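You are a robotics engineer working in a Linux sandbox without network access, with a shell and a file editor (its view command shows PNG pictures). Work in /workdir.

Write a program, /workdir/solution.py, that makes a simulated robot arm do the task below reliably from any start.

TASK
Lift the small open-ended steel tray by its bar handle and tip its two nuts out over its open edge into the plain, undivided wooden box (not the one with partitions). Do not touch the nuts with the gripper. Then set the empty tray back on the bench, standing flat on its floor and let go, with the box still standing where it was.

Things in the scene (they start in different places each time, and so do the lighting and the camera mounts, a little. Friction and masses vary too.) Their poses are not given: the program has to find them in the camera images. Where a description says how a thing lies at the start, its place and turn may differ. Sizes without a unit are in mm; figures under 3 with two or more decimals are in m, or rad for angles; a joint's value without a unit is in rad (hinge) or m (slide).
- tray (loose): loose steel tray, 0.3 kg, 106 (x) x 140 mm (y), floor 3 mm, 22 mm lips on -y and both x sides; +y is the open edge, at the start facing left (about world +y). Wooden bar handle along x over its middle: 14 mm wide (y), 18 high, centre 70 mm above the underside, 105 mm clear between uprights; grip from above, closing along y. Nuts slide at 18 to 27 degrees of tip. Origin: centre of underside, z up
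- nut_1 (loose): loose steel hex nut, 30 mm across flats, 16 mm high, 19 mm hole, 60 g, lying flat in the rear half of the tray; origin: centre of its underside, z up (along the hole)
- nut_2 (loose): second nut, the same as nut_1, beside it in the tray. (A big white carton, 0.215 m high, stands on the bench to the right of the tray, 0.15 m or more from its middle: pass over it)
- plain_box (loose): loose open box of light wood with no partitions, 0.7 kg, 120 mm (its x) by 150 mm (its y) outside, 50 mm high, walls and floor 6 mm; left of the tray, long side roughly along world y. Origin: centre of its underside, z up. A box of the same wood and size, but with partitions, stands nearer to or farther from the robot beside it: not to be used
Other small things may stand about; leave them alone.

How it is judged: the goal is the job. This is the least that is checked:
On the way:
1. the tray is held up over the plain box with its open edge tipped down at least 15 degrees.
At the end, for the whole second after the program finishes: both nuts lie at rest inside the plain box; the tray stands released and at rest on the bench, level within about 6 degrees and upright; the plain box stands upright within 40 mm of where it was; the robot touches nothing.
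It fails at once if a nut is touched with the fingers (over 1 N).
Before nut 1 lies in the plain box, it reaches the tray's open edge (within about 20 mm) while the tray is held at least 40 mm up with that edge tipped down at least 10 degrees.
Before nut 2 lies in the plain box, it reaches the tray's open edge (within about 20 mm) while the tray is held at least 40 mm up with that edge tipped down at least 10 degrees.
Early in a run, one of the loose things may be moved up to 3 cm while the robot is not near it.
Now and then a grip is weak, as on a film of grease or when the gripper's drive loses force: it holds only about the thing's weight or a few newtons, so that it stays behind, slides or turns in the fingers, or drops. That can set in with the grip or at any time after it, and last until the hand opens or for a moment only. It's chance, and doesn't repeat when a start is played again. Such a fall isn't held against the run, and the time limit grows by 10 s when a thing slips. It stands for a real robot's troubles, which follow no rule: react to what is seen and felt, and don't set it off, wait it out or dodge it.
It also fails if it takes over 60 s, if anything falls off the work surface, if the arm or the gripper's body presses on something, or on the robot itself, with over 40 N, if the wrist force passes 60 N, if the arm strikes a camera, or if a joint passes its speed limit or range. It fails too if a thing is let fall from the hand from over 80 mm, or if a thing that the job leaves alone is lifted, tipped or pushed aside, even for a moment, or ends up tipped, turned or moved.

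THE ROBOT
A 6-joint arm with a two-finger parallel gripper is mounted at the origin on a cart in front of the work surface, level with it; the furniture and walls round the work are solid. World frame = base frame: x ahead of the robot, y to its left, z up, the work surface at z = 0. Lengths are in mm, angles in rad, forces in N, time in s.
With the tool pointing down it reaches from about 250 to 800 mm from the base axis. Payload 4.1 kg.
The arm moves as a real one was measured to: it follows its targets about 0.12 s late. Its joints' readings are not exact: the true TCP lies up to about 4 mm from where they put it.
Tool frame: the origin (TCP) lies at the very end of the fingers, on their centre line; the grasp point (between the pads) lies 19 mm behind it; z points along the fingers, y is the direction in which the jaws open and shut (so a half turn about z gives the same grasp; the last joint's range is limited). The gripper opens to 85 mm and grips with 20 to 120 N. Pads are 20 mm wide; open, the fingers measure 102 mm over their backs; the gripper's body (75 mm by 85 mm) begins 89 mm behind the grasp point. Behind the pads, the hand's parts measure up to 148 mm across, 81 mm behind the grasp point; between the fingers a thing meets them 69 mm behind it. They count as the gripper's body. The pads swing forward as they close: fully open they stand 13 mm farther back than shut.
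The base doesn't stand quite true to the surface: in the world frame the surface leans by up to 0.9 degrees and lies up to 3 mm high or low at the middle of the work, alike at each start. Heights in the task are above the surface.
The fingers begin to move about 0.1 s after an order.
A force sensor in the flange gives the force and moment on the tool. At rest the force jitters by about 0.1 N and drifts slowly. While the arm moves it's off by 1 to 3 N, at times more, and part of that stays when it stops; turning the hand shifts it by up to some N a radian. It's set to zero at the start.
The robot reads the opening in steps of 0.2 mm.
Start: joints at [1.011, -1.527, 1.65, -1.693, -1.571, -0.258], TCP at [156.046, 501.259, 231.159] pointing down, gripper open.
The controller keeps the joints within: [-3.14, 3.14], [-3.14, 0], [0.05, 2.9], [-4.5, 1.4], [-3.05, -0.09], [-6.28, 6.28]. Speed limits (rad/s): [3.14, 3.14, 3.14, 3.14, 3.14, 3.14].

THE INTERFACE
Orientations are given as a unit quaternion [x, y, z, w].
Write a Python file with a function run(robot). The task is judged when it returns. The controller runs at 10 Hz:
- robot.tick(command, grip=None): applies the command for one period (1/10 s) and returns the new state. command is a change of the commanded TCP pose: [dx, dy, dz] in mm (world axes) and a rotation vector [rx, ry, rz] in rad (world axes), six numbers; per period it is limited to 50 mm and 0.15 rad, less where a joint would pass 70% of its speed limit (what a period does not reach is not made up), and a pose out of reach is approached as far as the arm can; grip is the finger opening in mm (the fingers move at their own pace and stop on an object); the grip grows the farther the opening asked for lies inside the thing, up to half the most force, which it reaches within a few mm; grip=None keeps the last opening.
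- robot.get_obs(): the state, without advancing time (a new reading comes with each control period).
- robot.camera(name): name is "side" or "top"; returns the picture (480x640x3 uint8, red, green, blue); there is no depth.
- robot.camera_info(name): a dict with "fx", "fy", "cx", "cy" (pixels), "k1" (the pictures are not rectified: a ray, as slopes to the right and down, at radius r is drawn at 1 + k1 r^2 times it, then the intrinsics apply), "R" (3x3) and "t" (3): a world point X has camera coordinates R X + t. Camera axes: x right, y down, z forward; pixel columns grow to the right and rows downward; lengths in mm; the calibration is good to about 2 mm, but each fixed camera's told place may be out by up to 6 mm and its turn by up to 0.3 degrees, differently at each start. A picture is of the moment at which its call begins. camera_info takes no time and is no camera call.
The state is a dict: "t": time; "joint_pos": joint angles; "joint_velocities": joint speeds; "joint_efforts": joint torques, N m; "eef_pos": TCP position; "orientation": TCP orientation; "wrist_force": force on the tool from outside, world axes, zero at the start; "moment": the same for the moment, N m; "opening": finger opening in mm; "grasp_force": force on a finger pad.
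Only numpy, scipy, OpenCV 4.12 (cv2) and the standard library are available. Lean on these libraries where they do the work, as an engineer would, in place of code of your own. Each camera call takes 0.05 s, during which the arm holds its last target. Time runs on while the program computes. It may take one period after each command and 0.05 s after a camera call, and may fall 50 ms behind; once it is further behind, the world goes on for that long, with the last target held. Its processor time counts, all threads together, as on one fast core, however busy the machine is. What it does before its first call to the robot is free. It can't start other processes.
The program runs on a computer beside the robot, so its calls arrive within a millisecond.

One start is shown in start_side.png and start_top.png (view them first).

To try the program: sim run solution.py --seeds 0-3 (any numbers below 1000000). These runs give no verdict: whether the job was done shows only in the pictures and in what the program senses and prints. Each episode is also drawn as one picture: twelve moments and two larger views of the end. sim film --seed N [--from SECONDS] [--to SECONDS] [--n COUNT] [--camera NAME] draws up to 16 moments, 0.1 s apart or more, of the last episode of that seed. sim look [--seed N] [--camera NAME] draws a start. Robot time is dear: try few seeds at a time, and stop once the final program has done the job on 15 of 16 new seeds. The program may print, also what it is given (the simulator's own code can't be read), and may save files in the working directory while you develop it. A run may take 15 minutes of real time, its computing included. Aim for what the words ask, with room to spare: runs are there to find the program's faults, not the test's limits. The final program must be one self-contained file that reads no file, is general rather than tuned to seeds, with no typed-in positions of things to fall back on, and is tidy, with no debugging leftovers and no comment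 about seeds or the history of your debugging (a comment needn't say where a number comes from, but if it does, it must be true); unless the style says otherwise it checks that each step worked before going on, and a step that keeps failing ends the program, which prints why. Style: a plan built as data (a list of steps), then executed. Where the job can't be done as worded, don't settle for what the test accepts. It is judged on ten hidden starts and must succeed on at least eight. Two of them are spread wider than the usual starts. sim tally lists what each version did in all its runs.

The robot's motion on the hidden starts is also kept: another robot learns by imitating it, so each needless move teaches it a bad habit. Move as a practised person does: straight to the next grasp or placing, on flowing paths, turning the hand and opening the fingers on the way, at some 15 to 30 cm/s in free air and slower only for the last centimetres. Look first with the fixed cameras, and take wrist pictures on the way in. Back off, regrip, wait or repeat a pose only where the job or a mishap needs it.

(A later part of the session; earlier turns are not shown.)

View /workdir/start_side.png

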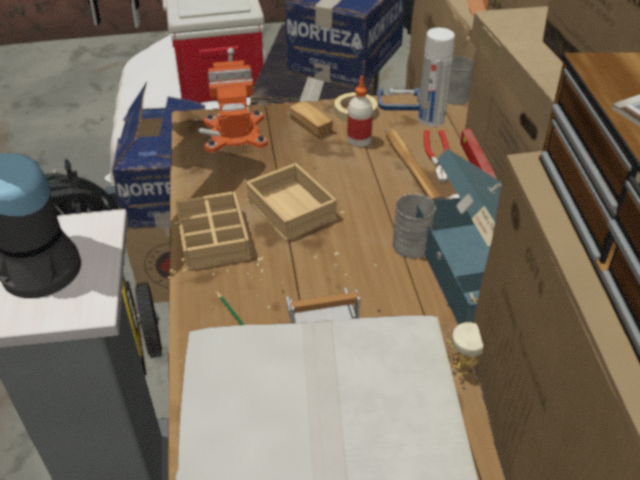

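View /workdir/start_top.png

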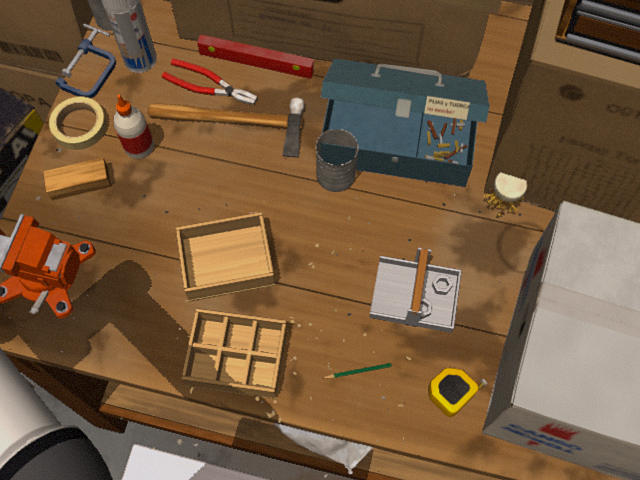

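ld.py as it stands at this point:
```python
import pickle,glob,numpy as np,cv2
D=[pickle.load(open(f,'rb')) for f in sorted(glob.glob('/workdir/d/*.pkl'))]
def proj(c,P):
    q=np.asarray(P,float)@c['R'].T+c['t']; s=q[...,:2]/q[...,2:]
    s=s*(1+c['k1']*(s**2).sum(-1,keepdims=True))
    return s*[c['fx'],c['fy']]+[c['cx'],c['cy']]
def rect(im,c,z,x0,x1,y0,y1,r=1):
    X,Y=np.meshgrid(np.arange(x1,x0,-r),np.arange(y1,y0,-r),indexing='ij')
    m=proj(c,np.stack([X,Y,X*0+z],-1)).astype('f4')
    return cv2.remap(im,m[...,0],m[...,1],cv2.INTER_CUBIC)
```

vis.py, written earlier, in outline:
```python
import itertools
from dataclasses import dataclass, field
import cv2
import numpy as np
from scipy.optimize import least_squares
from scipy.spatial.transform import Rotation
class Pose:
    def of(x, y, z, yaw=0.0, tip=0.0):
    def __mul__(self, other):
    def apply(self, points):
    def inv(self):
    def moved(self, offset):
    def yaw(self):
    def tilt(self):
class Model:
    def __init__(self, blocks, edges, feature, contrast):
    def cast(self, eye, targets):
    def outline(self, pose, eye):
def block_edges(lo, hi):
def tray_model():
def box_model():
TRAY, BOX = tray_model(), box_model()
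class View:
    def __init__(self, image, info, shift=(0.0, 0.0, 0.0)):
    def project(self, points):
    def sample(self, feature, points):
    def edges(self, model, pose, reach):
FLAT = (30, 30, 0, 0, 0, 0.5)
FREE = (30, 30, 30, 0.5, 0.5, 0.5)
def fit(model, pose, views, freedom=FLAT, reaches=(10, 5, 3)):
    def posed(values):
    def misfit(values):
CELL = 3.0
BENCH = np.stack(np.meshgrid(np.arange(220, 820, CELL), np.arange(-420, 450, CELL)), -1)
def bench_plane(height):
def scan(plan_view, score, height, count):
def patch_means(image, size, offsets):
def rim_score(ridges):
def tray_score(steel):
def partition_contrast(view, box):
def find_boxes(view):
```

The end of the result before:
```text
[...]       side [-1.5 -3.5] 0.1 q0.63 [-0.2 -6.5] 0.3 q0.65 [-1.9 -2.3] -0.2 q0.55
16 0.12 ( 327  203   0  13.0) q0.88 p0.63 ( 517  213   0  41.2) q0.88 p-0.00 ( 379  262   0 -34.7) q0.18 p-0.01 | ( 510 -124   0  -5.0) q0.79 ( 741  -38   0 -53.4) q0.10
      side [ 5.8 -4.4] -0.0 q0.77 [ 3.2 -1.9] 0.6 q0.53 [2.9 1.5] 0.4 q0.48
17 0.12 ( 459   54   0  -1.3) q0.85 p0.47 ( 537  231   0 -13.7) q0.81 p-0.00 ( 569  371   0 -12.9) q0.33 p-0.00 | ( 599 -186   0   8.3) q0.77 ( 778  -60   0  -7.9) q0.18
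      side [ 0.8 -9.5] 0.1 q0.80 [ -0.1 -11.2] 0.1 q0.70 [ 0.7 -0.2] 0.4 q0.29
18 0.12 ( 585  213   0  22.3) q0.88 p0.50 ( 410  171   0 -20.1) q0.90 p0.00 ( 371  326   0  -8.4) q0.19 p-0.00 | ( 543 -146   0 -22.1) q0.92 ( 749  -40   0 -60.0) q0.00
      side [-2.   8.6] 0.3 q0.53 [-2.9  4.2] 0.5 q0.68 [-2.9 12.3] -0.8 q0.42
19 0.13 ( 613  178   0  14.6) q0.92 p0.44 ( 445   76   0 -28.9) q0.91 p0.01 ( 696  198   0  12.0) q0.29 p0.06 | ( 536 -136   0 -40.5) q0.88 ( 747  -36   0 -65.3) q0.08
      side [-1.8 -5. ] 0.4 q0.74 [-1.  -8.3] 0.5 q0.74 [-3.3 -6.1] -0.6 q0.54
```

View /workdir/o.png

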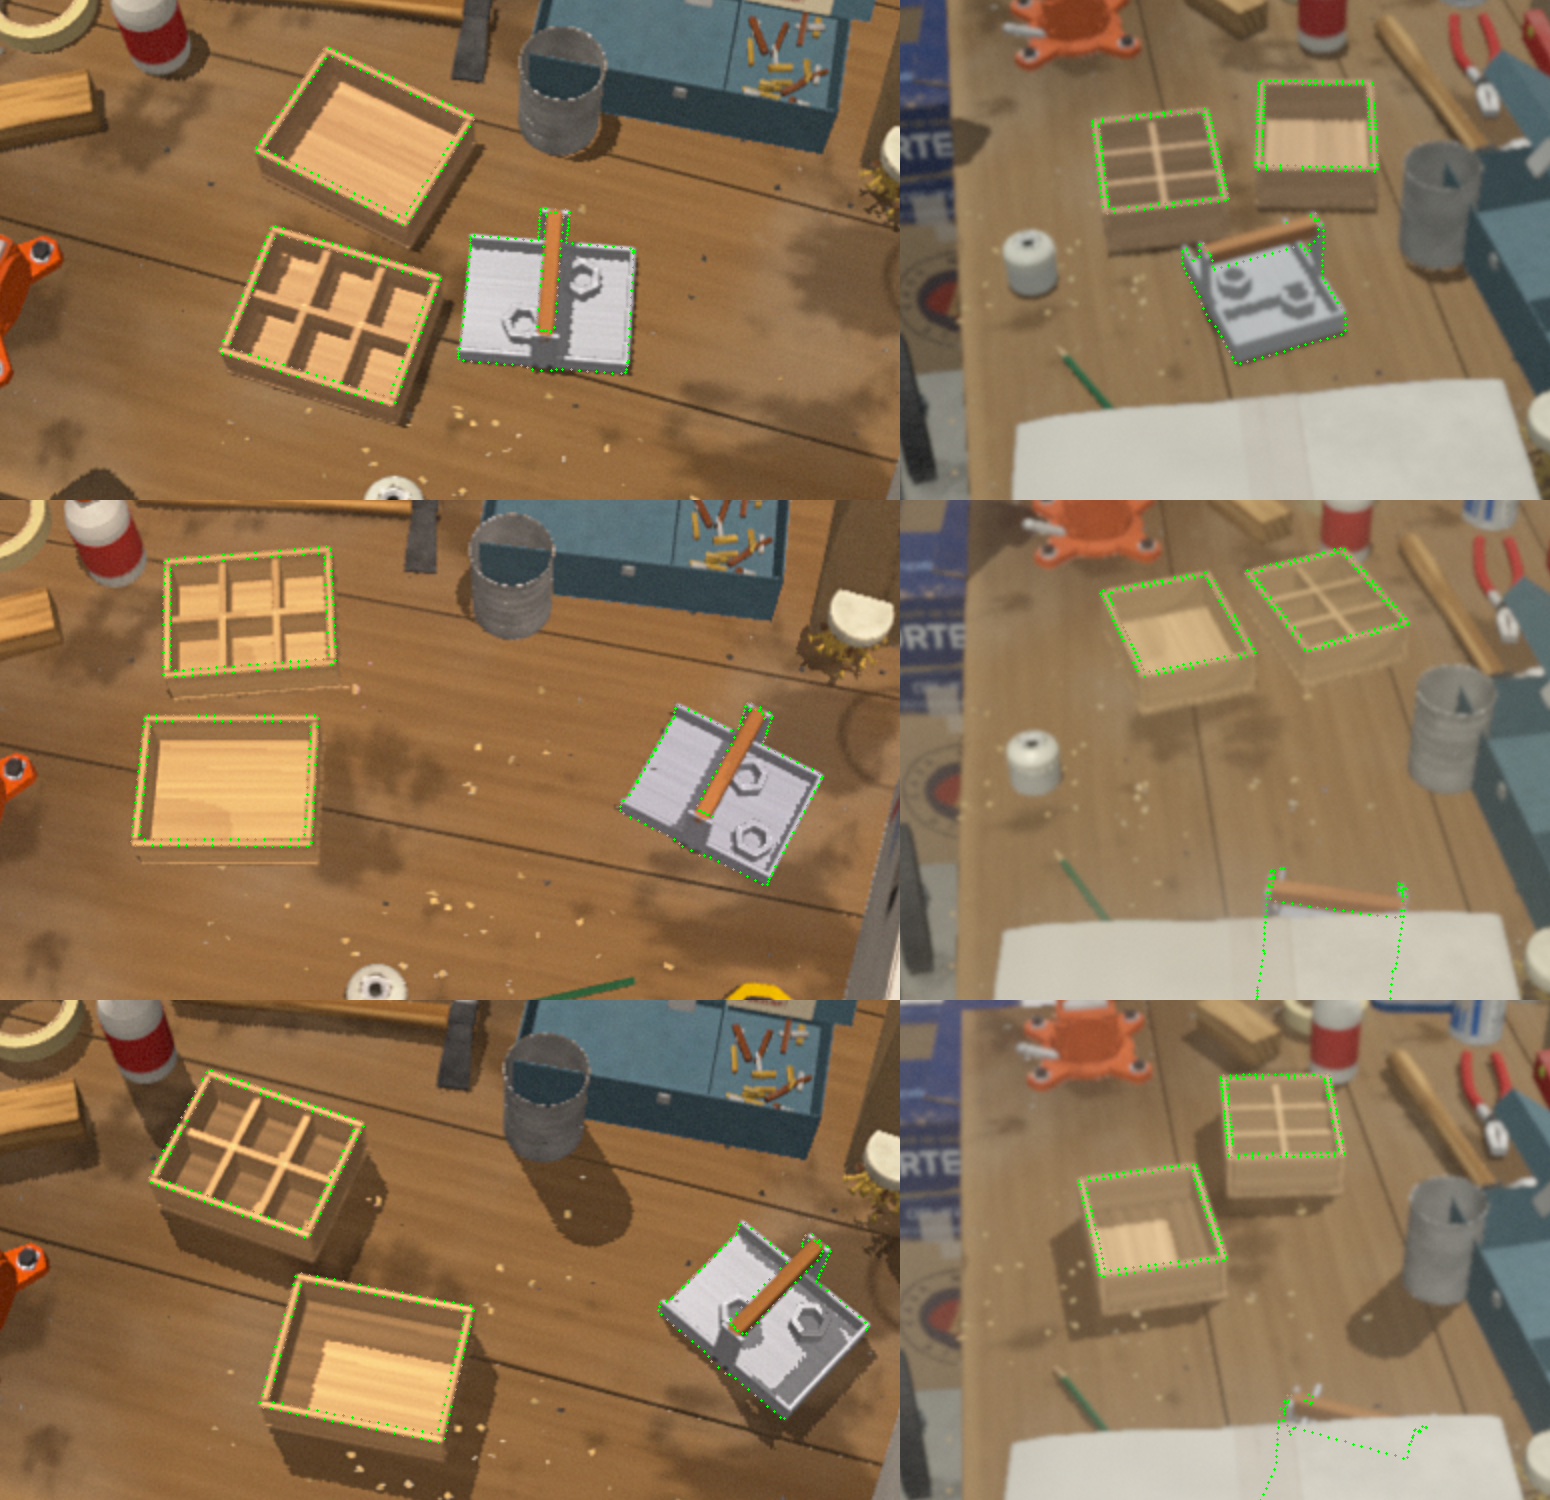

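```bash
cd /workdir; cat > dims.py <<'E'
from ld import D
from vis import *
def mk(w,l,h,uo,uw,uh,bw,f):
    steel = [((-w, -l, 0), (w, f, 3)), ((-w, -l, 0), (w, -l+3, h)),
             ((-w, -l, 0), (-w+3, f, h)), ((w-3, -l, 0), (w, f, h)),
             ((-uo, -uw, 0), (-52.5, uw, uh)), ((52.5, -uw, 0), (uo, uw, uh))]
    blocks = [(*b, True) for b in steel] + [((-52.5, -bw, 61), (52.5, bw, 79), False)]
    return Model(blocks, [e for b in blocks for e in block_edges(*b[:2])], "steel", 0.4)
V=[View(d['top'],d['top_info']) for d in D]; P=[find_tray(v)[0][0] for v in V]
x=[53,70,23,55.5,12,80,7,70]
def ev(x):
    m=mk(*x); return np.mean([fit(m,p,[v],reaches=(4,3))[1] for p,v in zip(P,V)])
b=ev(x);print(b)
for it in range(4):
  for k in range(8):
    for s in (1,-1):
        y=list(x);y[k]+=s*(2 if k==5 else 1)
        e=ev(y)
        if e>b+.001:b=e;x=y;break
  print(x,b)
E
OMP_NUM_THREADS=1 python3 dims.py
cat > t1.py <<'E'
import sys; sys.path.insert(0,'/workdir')
exec(open('/workdir/vis.py').read())
import pickle
def run(robot):
    top=View(robot.camera('top'),robot.camera_info('top'))
    B=find_boxes(top)[:2];tray=find_tray(top)[0][0]
    box=min(B,key=lambda b:partition_contrast(top,b[0]))[0]
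    o=robot.get_obs(); cur=[Pose(o['eef_pos'],Rotation.from_quat(o['orientation']))]
    G=Pose(np.array([0,0,48.]),Rotation.from_euler('x',np.pi))
    L=[];k=[0]
    def tick(p,grip=None,cam=True):
        o=robot.tick(np.r_[p.p-cur[0].p,(p.r*cur[0].r.inv()).as_rotvec()],grip);cur[0]=p
        k[0]+=1;e=dict(o=o,cmd=p.p)
        if cam and k[0]%3==0: e['top']=robot.camera('top');e['side']=robot.camera('side')
        L.append(e)
        print('%.2f'%o['t'],p.p.round(1),(o['eef_pos']-p.p).round(1),o['wrist_force'].round(1),o['moment'].round(2),round(o['opening'],1),round(o['grasp_force'],1))
        return o
    def go(b,n,grip=None,cam=True):
        a=cur[0]
        for i in range(1,n+1):
            s=i/n;s=s*s*(3-2*s)
            tick(Pose(a.p+(b.p-a.p)*s,Rotation.from_rotvec((b.r*a.r.inv()).as_rotvec()*s)*a.r),grip,cam)
    go(tray.moved([0,0,90])*G,30,60); go(tray*G,9); go(tray*G,9,0,False)
    go(tray.moved([0,0,110])*G,9)
    def pour(t): return box*Pose.of(0,-8,66,0,np.radians(t))*Pose.of(0,-70,0)*G
    go(pour(0).moved([0,0,40]),15);go(pour(12),6);go(pour(36),15);go(pour(36),6)
    go(pour(0).moved([0,0,40]),9);go(tray.moved([0,0,110])*G,15);go(tray.moved([0,0,4])*G,9)
    for i in range(20):
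        o=tick(cur[0].moved([0,0,-.5]),cam=False)
        if o['wrist_force'][2]>12:break
    go(cur[0],3,cam=False);go(cur[0],6,60,False);go(cur[0].moved([0,0,90]),9)
    pickle.dump(dict(L=L,top=robot.camera_info('top'),side=robot.camera_info('side')),open('/workdir/t1.pkl','wb'))
E
sim run t1.py --seeds 3
```

```text
0.763800553734985
[54, 71, 24, 54.5, 12, 82, 6, 71] 0.934338097134989
[54, 71, 24, 54.5, 12, 82, 6, 71] 0.934338097134989
[54, 71, 24, 54.5, 12, 82, 6, 71] 0.934338097134989
[54, 71, 24, 54.5, 12, 82, 6, 71] 0.934338097134989
seed 3: stopped at 17.14 s: the force at the wrist passed 60 N (17.14 s, 0.11 s of it while the program computed)
  peaks (forces smoothed over 0.04 s; joint_speed as a share of its limit): {'wrist_N': 62.78, 'joint_speed': 0.35}
  printed:
    0.26 [157.2 498.9 230.9] [-1.   2.   0.2] [-0.3  0.8  0.2] [0.04 0.02 0.  ] 85.4 0.0
    0.36 [160.7 491.9 230. ] [-3.1  6.2  0.7] [-0.2 -0.3 -1.5] [ 0.05  0.03 -0.01] 72.0 0.0
    0.46 [166.3 480.6 228.6] [-5.4 10.9  1.3] [-1.2 -0.8 -0.7] [0.04 0.04 0.  ] 60.1 0.0
    0.66 [173.9 465.5 226.6] [-6.3 12.9  1.7] [-0.9  1.5 -0.5] [ 0.15  0.08 -0.  ] 59.9 0.0
    0.76 [183.3 446.7 224.3] [-9.2 18.9  2.4] [-1.5  0.2 -1. ] [0.07 0.05 0.  ] 59.9 0.0
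    0.86 [194.3 424.7 221.5] [-11.1  22.9   3. ] [-0.1  1.7 -1.2] [0.04 0.03 0.01] 59.9 0.0
    1.06 [206.8 399.7 218.3] [-10.4  21.4   2.9] [-0.6  2.1 -1.7] [ 0.23  0.12 -0.  ] 59.9 0.0
    1.16 [220.5 372.1 214.8] [-13.7  28.4   3.7] [ 0.2  1.  -1.3] [ 0.08  0.04 -0.  ] 59.9 0.0
    1.26 [235.5 342.2 211. ] [-15.1  31.7   4.2] [-0.1 -1.1 -1.1] [ 0.04  0.02 -0.  ] 59.9 0.0
    1.46 [251.4 310.3 207. ] [-13.2  27.4   3.7] [-0.2  1.2 -0.4] [ 0.28  0.15 -0.01] 59.9 0.0
    1.56 [268.1 276.8 202.8] [-16.6  34.9   4.6] [-0.9 -0.6 -1.4] [0.09 0.05 0.  ] 59.9 0.0
    1.66 [285.5 242.  198.4] [-17.6  37.5   4.9] [-0.5  0.8 -0. ] [ 0.03  0.   -0.  ] 59.9 0.0
    1.86 [303.4 206.2 193.8] [-14.8  30.9   4. ] [-1.   0.5 -0.3] [ 0.31  0.17 -0.  ] 59.9 0.0
    1.96 [321.6 169.8 189.2] [-18.1  38.5   4.9] [ 1.4 -1.9 -1.4] [ 0.07  0.04 -0.02] 59.9 0.0
    2.06 [339.9 133.  184.6] [-18.7  40.3   5.1] [-1.1  0.5 -0.3] [0.02 0.   0.  ] 59.9 0.0
    2.26 [358.3  96.2 179.9] [-15.3  32.    4.1] [ 0.3  1.7 -1. ] [ 0.31  0.18 -0.01] 59.9 0.0
    2.36 [376.5  59.8 175.3] [-18.3  39.1   5. ] [ 0.6  0.2 -1.7] [ 0.06  0.04 -0.01] 59.9 0.0
    2.46 [394.3  24.  170.8] [-18.5  39.8   5.1] [-0.6 -1.   1. ] [-0.01 -0.01 -0.01] 59.9 0.0
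    2.66 [411.7 -10.8 166.4] [-14.7  30.4   3.9] [-0.5  1.2 -2. ] [ 0.29  0.19 -0.01] 59.9 0.0
    2.76 [428.4 -44.3 162.2] [-17.1  36.1   4.9] [ 0.2 -0.4  0.6] [ 0.05  0.03 -0.01] 59.9 0.0
    2.86 [444.4 -76.2 158.1] [-16.8  35.7   4.8] [ 0.4 -2.1 -0.7] [-0.03 -0.   -0.01] 59.9 0.0
    3.06 [ 459.3 -106.1  154.3] [-12.8  26.1   3.3] [-1.9  0.1 -1.1] [ 0.25  0.16 -0.  ] 59.9 0.0
    3.16 [ 473.1 -133.7  150.9] [-14.4  30.    4.1] [-1.2 -0.8 -1.8] [ 0.01  0.02 -0.02] 59.9 0.0
    3.26 [ 485.5 -158.7  147.7] [-13.6  28.2   3.9] [ 1.  -1.6 -0.9] [-0.06 -0.   -0.01] 59.9 0.0
    3.46 [ 496.5 -180.7  144.9] [-9.6 19.3  2.4] [-1.4  0.2 -0.8] [ 0.18  0.11 -0.01] 59.9 0.0
    3.56 [ 505.9 -199.5  142.5] [-10.   20.7   2.9] [-0.7 -0.6 -0.5] [-0.01  0.01 -0.  ] 59.9 0.0
    3.66 [ 513.5 -214.6  140.6] [-8.6 17.7  2.4] [ 0.1 -2.2 -1. ] [-0.08 -0.01 -0.02] 59.9 0.0
    3.86 [ 519.1 -225.9  139.2] [-5.   9.9  1.1] [-1.2 -0.3 -1.5] [ 0.07  0.06 -0.01] 59.9 0.0
    3.96 [ 522.6 -232.9  138.3] [-4.1  8.4  1.1] [ 0.1 -1.4 -0.3] [-0.06 -0.   -0.01] 59.9 0.0
    4.06 [ 523.8 -235.3  138. ] [-2.   4.   0.5] [-0.  -2.9  0. ] [-0.1  -0.02 -0.01] 59.9 0.0
    4.26 [ 523.8 -235.3  134.9] [-0.   0.1  2.5] [ 0.2 -1.5 -0.3] [-0.04  0.   -0.01] 59.9 0.0
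    4.36 [ 523.8 -235.3  126.6] [ 0.1 -0.1  7.5] [-0.1 -3.1  0.3] [-0.05 -0.   -0.03] 59.9 0.0
    4.46 [ 523.8 -235.3  114.7] [ 0.2 -0.1 11.9] [-1.1 -2.3  0.5] [-0.05  0.01 -0.03] 59.9 0.0
    4.66 [ 523.8 -235.3  100.5] [ 0.2 -0.1 12.2] [-0.  -1.7  0.9] [-0.05  0.   -0.02] 59.9 0.0
    4.76 [ 523.8 -235.3   85.5] [ 0.2 -0.2 15.6] [-0.7 -1.3 -0.9] [-0.04  0.02 -0.02] 59.9 0.0
    4.86 [ 523.8 -235.3   71.3] [ 0.1 -0.1 15.6] [ 0.1 -1.5 -1.1] [-0.04  0.01 -0.02] 59.9 0.0
    5.06 [ 523.8 -235.3   59.4] [ 0.1 -0.1 10.5] [ 0.9 -2.2  0.5] [-0.05 -0.01 -0.02] 59.9 0.0
    5.16 [ 523.8 -235.3   51.1] [ 0.1 -0.1  9.6] [ 0.  -2.2 -1.4] [-0.02  0.02 -0.01] 59.9 0.0
    5.26 [ 523.8 -235.3   48. ] [-0.1  0.1  4.8] [ 0.3 -2.4 -1.2] [-0.03  0.01 -0.02] 59.9 0.0
    5.46 [ 523.8 -235.3   48. ] [-0.   0.   0.1] [ 0.3 -2.4 -0.3] [-0.04  0.   -0.01] 59.9 0.0
    5.56 [ 523.8 -235.3   48. ] [-0. -0. -0.] [ 0.5 -2.1 -0.7] [-0.04 -0.   -0.01] 46.7 0.0
    5.66 [ 523.8 -235.3   48. ] [ 0. -0. -0.] [ 0.4 -2.3 -0.7] [-0.04  0.01 -0.01] 31.6 0.0
    5.76 [ 523.8 -235.3   48. ] [ 0.   0.1 -0. ] [2.5 3.6 1.5] [ 1.24 -0.34 -0.04] 16.6 1.6
    5.86 [ 523.8 -235.3   48. ] [ 0.2 -0.1  0.3] [ 0.4 -1.4  3.2] [ 0.14  0.14 -0.08] 11.3 61.1
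    5.96 [ 523.8 -235.3   48. ] [ 0.2 -0.1  0.3] [ 0.7 -2.1  2.7] [-0.09  0.02 -0.11] 11.3 61.0
    6.06 [ 523.8 -235.3   48. ] [ 0.1 -0.   0.1] [ 0.5 -1.8  1. ] [-0.07 -0.04 -0.03] 13.4 15.8
    6.16 [ 523.8 -235.3   48. ] [ 0.1 -0.   0.1] [ 0.9 -1.6  0.3] [-0.05  0.   -0.02] 13.6 9.2
    6.26 [ 523.8 -235.3   48. ] [ 0.1 -0.   0.1] [ 1.  -1.5  0.5] [-0.04 -0.   -0.03] 13.6 8.7
    6.36 [ 523.8 -235.3   51.8] [-0.1  0.  -3.2] [ 0.4 -1.6 -2.3] [-0.18  0.02 -0.02] 13.6 8.4
    6.46 [ 523.8 -235.3   61.9] [-0.2  0.1 -9.4] [ 0.4 -2.3 -2. ] [-0.24  0.05 -0.01] 13.6 7.7
    6.56 [ 523.8 -235.3   76.5] [ -0.2   0.  -14.7] [-0.4 -2.2 -1.8] [-0.24  0.08 -0.03] 13.6 6.1
    6.76 [ 523.8 -235.3   93.9] [ -0.2   0.  -15.1] [ 0.5 -2.3 -3.3] [-0.36  0.1  -0.01] 13.2 8.5
    6.86 [ 523.8 -235.3  112.1] [ -0.1  -0.  -19.3] [ 0.  -0.9 -2.3] [-0.04  0.01 -0.01] 0.9 0.0
    6.96 [ 523.8 -235.3  129.5] [  0.1  -0.1 -19.1] [-0.1 -1.  -1.4] [-0.03  0.01 -0.01] 0.0 0.0
    7.16 [ 523.8 -235.3  144.1] [ -0.    0.  -12.8] [ 0.  -1.8 -2.2] [-0.03  0.03 -0.01] 0.0 0.0
    7.26 [ 523.8 -235.3  154.2] [  0.   -0.  -11.8] [-0.2 -2.3 -1.2] [-0.04  0.01 -0.02] 0.0 0.0
    7.36 [ 523.8 -235.3  158. ] [ 0.2 -0.1 -5.9] [-0.3 -2.3 -1. ] [-0.05  0.01 -0.02] 0.0 0.0
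    7.56 [ 523.4 -231.8  157.9] [ 0.4 -2.8 -0.1] [ 0.5 -2.7 -1.4] [-0.07  0.01 -0.02] 0.0 0.0
    7.66 [ 522.3 -222.2  157.8] [ 1.  -8.7 -0. ] [-0.  -3.  -0.8] [-0.13 -0.01 -0.02] 0.0 0.0
    7.76 [ 520.5 -207.2  157.6] [  1.7 -14.6   0.1] [-0.6 -2.6 -0.9] [-0.12  0.   -0.01] 0.0 0.0
    7.96 [ 518.3 -187.9  157.3] [  2.  -16.5   0.3] [-0.3 -3.5 -0.5] [-0.24 -0.01 -0.02] 0.0 0.0
    8.06 [ 515.7 -165.3  157. ] [  2.8 -23.    0.3] [ 0.2 -3.4 -0.7] [-0.13  0.   -0.02] 0.0 0.0
    8.16 [ 512.8 -140.2  156.6] [  3.3 -26.4   0.4] [-0.2 -3.  -1.1] [-0.09 -0.   -0.02] 0.0 0.0
    8.36 [ 509.7 -113.8  156.2] [  2.8 -22.8   0.4] [ 1.1 -4.1 -0.4] [-0.31 -0.04 -0.02] 0.0 0.0
    8.46 [506.6 -86.8 155.8] [  3.5 -28.2   0.4] [ 0.4 -2.2 -0.5] [-0.1  -0.01 -0.02] 0.0 0.0
    8.56 [503.5 -60.3 155.4] [  3.7 -28.8   0.4] [ 1.8 -1.8 -1.3] [-0.03 -0.   -0.01] 0.0 0.0
    8.76 [500.6 -35.3 155. ] [  2.7 -21.6   0.4] [ 0.7 -3.4 -1.1] [-0.28 -0.04 -0.02] 0.0 0.0
    8.86 [498.  -12.6 154.7] [  3.1 -24.4   0.3] [-0.  -2.3 -1.5] [-0.06  0.01 -0.01] 0.0 0.0
    8.96 [495.8   6.6 154.4] [  2.8 -21.9   0.3] [ 1.2 -1.9 -1. ] [-0.01  0.01 -0.02] 0.0 0.0
    9.16 [494.1  21.6 154.2] [  1.6 -13.1   0.2] [ 0.3 -2.8 -1. ] [-0.17  0.   -0.02] 0.0 0.0
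    9.26 [492.9  31.3 154.1] [  1.4 -11.5   0.2] [-0.5 -1.5 -0.8] [-0.01  0.02 -0.02] 0.0 0.0
    9.36 [492.5  34.7 154. ] [ 0.7 -5.6  0.1] [-0.5 -1.1 -0.6] [ 0.05  0.02 -0.02] 0.0 0.0
    9.56 [492.3  35.5 152. ] [ 0.3 -1.   1.6] [ 0.7 -2.6  0.2] [-0.06 -0.02 -0.01] 0.0 0.0
    9.66 [491.8  37.6 147.1] [ 0.6 -2.1  4.4] [ 0.4 -2.   0.1] [-0.06 -0.02 -0.01] 0.0 0.0
    9.76 [491.   40.3 140.8] [ 0.9 -2.9  6.3] [ 0.4 -1.8  0.7] [ 0.01  0.01 -0.01] 0.0 0.0
    9.96 [490.3  42.9 134.4] [ 0.7 -2.4  5.5] [ 0.2 -2.5  0.1] [ 0.04  0.01 -0.01] 0.0 0.0
    10.06 [489.7  45.  129.5] [ 0.7 -2.5  5.4] [-0.  -0.8 -1.2] [ 0.23  0.07 -0.01] 0.0 0.0
    10.16 [489.5  45.8 127.5] [ 0.2 -1.2  2.8] [ 0.6 -1.4 -0.8] [ 0.33  0.09 -0.01] 0.0 0.0
    10.36 [489.4  46.2 127.7] [ 0.  -0.3 -0.1] [-0.  -2.3 -0.8] [ 0.3   0.09 -0.02] 0.0 0.0
    10.46 [489.1  47.2 128.4] [ 0.3 -1.  -0.6] [-1.3 -2.1 -0.5] [ 0.29  0.11 -0.01] 0.0 0.0
    10.56 [488.7  48.8 129.4] [ 0.4 -1.7 -1. ] [ 0.2 -1.  -0.8] [ 0.32  0.1  -0.01] 0.0 0.0
    10.76 [488.1  50.9 130.7] [ 0.5 -1.8 -1.1] [ 0.4 -2.  -1.5] [ 0.32  0.09 -0.01] 0.0 0.0
    10.86 [487.5  53.3 132.3] [ 0.7 -2.6 -1.6] [ 1.1 -1.3 -0.5] [ 0.39  0.1  -0.01] 0.0 0.0
    10.96 [486.7  56.  134. ] [ 0.7 -3.  -1.9] [-0.1 -1.4 -1. ] [ 0.48  0.14 -0.  ] 0.0 0.0
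    11.16 [486.   58.9 135.8] [ 0.7 -2.5 -1.6] [ 0.4 -2.1 -1.1] [ 0.48  0.14 -0.  ] 0.0 0.0
    11.26 [485.2  61.8 137.7] [ 0.8 -3.2 -2. ] [-0.  -1.5 -1.5] [ 0.6   0.19 -0.01] 0.0 0.0
    11.36 [484.4  64.6 139.5] [ 0.8 -3.2 -2.2] [-0.2 -1.2 -0.2] [ 0.67  0.19 -0.01] 0.0 0.0
    11.56 [483.7  67.3 141.2] [ 0.6 -2.4 -1.5] [ 0.2 -2.1 -0.8] [ 0.67  0.19 -0.  ] 0.0 0.0
    11.66 [483.   69.7 142.7] [ 0.7 -2.8 -1.8] [ 0.5 -2.  -0.6] [ 0.78  0.22 -0.  ] 0.0 0.0
    11.76 [482.4  71.8 144.1] [ 0.6 -2.4 -1.6] [ 0.4 -1.8 -1. ] [ 0.86  0.24 -0.01] 0.0 0.0
    11.96 [482.   73.4 145.1] [ 0.4 -1.4 -0.9] [ 1.  -1.1 -1. ] [0.85 0.24 0.  ] 0.0 0.0
    12.06 [481.7  74.5 145.7] [ 0.3 -1.3 -0.8] [-0.  -1.8 -0.6] [ 0.92  0.26 -0.01] 0.0 0.0
    12.16 [481.6  74.8 146. ] [ 0.1 -0.6 -0.5] [ 0.4 -1.3 -1.4] [0.97 0.27 0.  ] 0.0 0.0
    12.36 [481.6  74.8 146. ] [ 0.   0.  -0.1] [ 0.7 -1.6 -0.6] [ 0.95  0.28 -0.01] 0.0 0.0
    12.46 [481.6  74.8 146. ] [-0.  0. -0.] [ 0.4 -2.  -0.7] [ 0.95  0.26 -0.  ] 0.0 0.0
    12.56 [481.6  74.8 146. ] [ 0. -0. -0.] [ 0.2 -1.8 -0.5] [ 0.95  0.27 -0.01] 0.0 0.0
    12.76 [481.6  74.8 146. ] [-0. -0. -0.] [-0.1 -1.5 -0.6] [ 0.95  0.28 -0.01] 0.0 0.0
    12.86 [481.6  74.8 146. ] [ 0. -0. -0.] [ 0.4 -1.7 -0.9] [ 0.94  0.27 -0.01] 0.0 0.0
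    12.96 [481.6  74.8 146. ] [ 0. -0. -0.] [ 0.3 -1.6 -0.6] [ 0.94  0.27 -0.  ] 0.0 0.0
    13.16 [482.   73.5 146.3] [-0.4  1.1 -0.4] [ 0.  -1.1 -1.2] [ 1.    0.29 -0.  ] 0.0 0.0
    13.26 [483.   69.8 147. ] [-1.1  3.5 -1. ] [-1.2 -1.5 -2. ] [ 1.02  0.3  -0.01] 0.0 0.0
    13.36 [484.4  64.4 148.1] [-1.7  5.3 -1.7] [ 0.7 -0.6 -0.4] [0.93 0.26 0.  ] 0.0 0.0
    13.56 [486.2  58.1 149.3] [-1.8  5.4 -1.5] [-0.9  0.5 -2.7] [ 0.92  0.27 -0.  ] 0.0 0.0
    13.66 [488.   51.4 150.7] [-2.3  7.  -2.3] [ 0.1 -0.4 -0.1] [ 0.63  0.17 -0.  ] 0.0 0.0
    13.76 [489.7  45.1 151.9] [-2.3  6.9 -2.2] [-0.8 -1.8  0.4] [ 0.42  0.12 -0.  ] 0.0 0.0
    13.96 [491.2  39.8 153. ] [-1.4  4.5 -1.2] [-0.6 -0.  -0.2] [ 0.39  0.12 -0.01] 0.0 0.0
    14.06 [492.2  36.1 153.7] [-1.3  4.3 -1.2] [-1.9 -1.  -0.2] [ 0.1   0.03 -0.01] 0.0 0.0
    14.16 [492.5  34.7 154. ] [-0.6  1.9 -0.6] [-0.3 -1.  -0.2] [-0.07 -0.01  0.  ] 0.0 0.0
    14.36 [492.9  31.3 154.1] [-0.3  2.7 -0.1] [ 0.2 -1.1 -1. ] [ 0.01  0.01 -0.01] 0.0 0.0
    14.46 [494.1  21.6 154.2] [-1.   8.7 -0.1] [-0.   0.3 -0.8] [0.06 0.02 0.  ] 0.0 0.0
    14.56 [495.8   6.6 154.4] [-1.6 14.6 -0.2] [-0.  -1.5 -1.4] [ 0.04  0.02 -0.01] 0.0 0.0
    14.76 [498.  -12.6 154.7] [-1.8 16.4 -0.2] [-0.2  0.9 -0.9] [ 0.18  0.03 -0.01] 0.0 0.0
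    14.86 [500.6 -35.3 155. ] [-2.5 23.1 -0.3] [-0.2 -1.6 -0.9] [ 0.06  0.01 -0.01] 0.0 0.0
    14.96 [503.5 -60.3 155.4] [-2.8 26.5 -0.4] [-0.   0.2 -1.3] [ 0.02  0.01 -0.01] 0.0 0.0
    15.16 [506.6 -86.8 155.8] [-2.5 22.8 -0.4] [0.6 1.1 0.4] [ 0.24  0.04 -0.  ] 0.0 0.0
    15.26 [ 509.7 -113.8  156.2] [-2.9 28.4 -0.3] [-0.9 -0.1 -1.5] [0.05 0.01 0.  ] 0.0 0.0
    15.36 [ 512.8 -140.2  156.6] [-2.9 29.  -0.3] [ 0.4 -1.  -0.5] [-0.02  0.01 -0.01] 0.0 0.0
    15.56 [ 515.7 -165.3  157. ] [-2.4 21.8 -0.4] [ 0.6 -0.5 -0.8] [ 0.21  0.03 -0.02] 0.0 0.0
    15.66 [ 518.3 -187.9  157.3] [-2.6 24.6 -0.2] [ 1.9 -1.3 -0.1] [-0.    0.   -0.01] 0.0 0.0
    15.76 [ 520.5 -207.2  157.6] [-2.3 22.  -0.3] [ 0.7 -2.3 -1.7] [-0.07 -0.   -0.01] 0.0 0.0
    15.96 [ 522.3 -222.2  157.8] [-1.5 13.2 -0.3] [ 0.3 -1.  -0.5] [ 0.09  0.02 -0.01] 0.0 0.0
    16.06 [ 523.4 -231.8  157.9] [-1.2 11.5 -0.1] [-1.1 -2.1 -1.9] [-0.07  0.   -0.01] 0.0 0.0
    16.16 [ 523.8 -235.3  158. ] [-0.6  5.6 -0.1] [ 0.1 -1.9 -1.1] [-0.12  0.01 -0.01] 0.0 0.0
    16.36 [ 523.8 -235.3  154.4] [0.  0.1 3. ] [-0.3 -2.3 -0.2] [-0.05  0.01 -0.02] 0.0 0.0
    16.46 [ 523.8 -235.3  144.6] [ 0.1 -0.1  8.9] [-0.6 -2.3  0.4] [-0.05  0.01 -0.02] 0.0 0.0
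    16.56 [ 523.8 -235.3  130.5] [ 0.2 -0.2 14. ] [ 0.1 -2.2 -0.4] [-0.04  0.01 -0.02] 0.0 0.0
    16.76 [ 523.8 -235.3  113.8] [ 0.2 -0.2 14.4] [-0.3 -2.1  0.9] [-0.05  0.01 -0.02] 0.0 0.0
    16.86 [ 523.8 -235.3   96.2] [ 0.3 -0.2 18.4] [-0.6 -1.2 -0.2] [-0.04  0.01 -0.02] 0.0 0.0
    16.96 [ 523.8 -235.3   79.5] [ 0.2 -0.2 18.3] [ 0.3 -0.6  0.7] [-0.03 -0.   -0.01] 0.0 0.0
seed 3 drawn, picture: /workdir/pics/film_21_3.png
1 run
```

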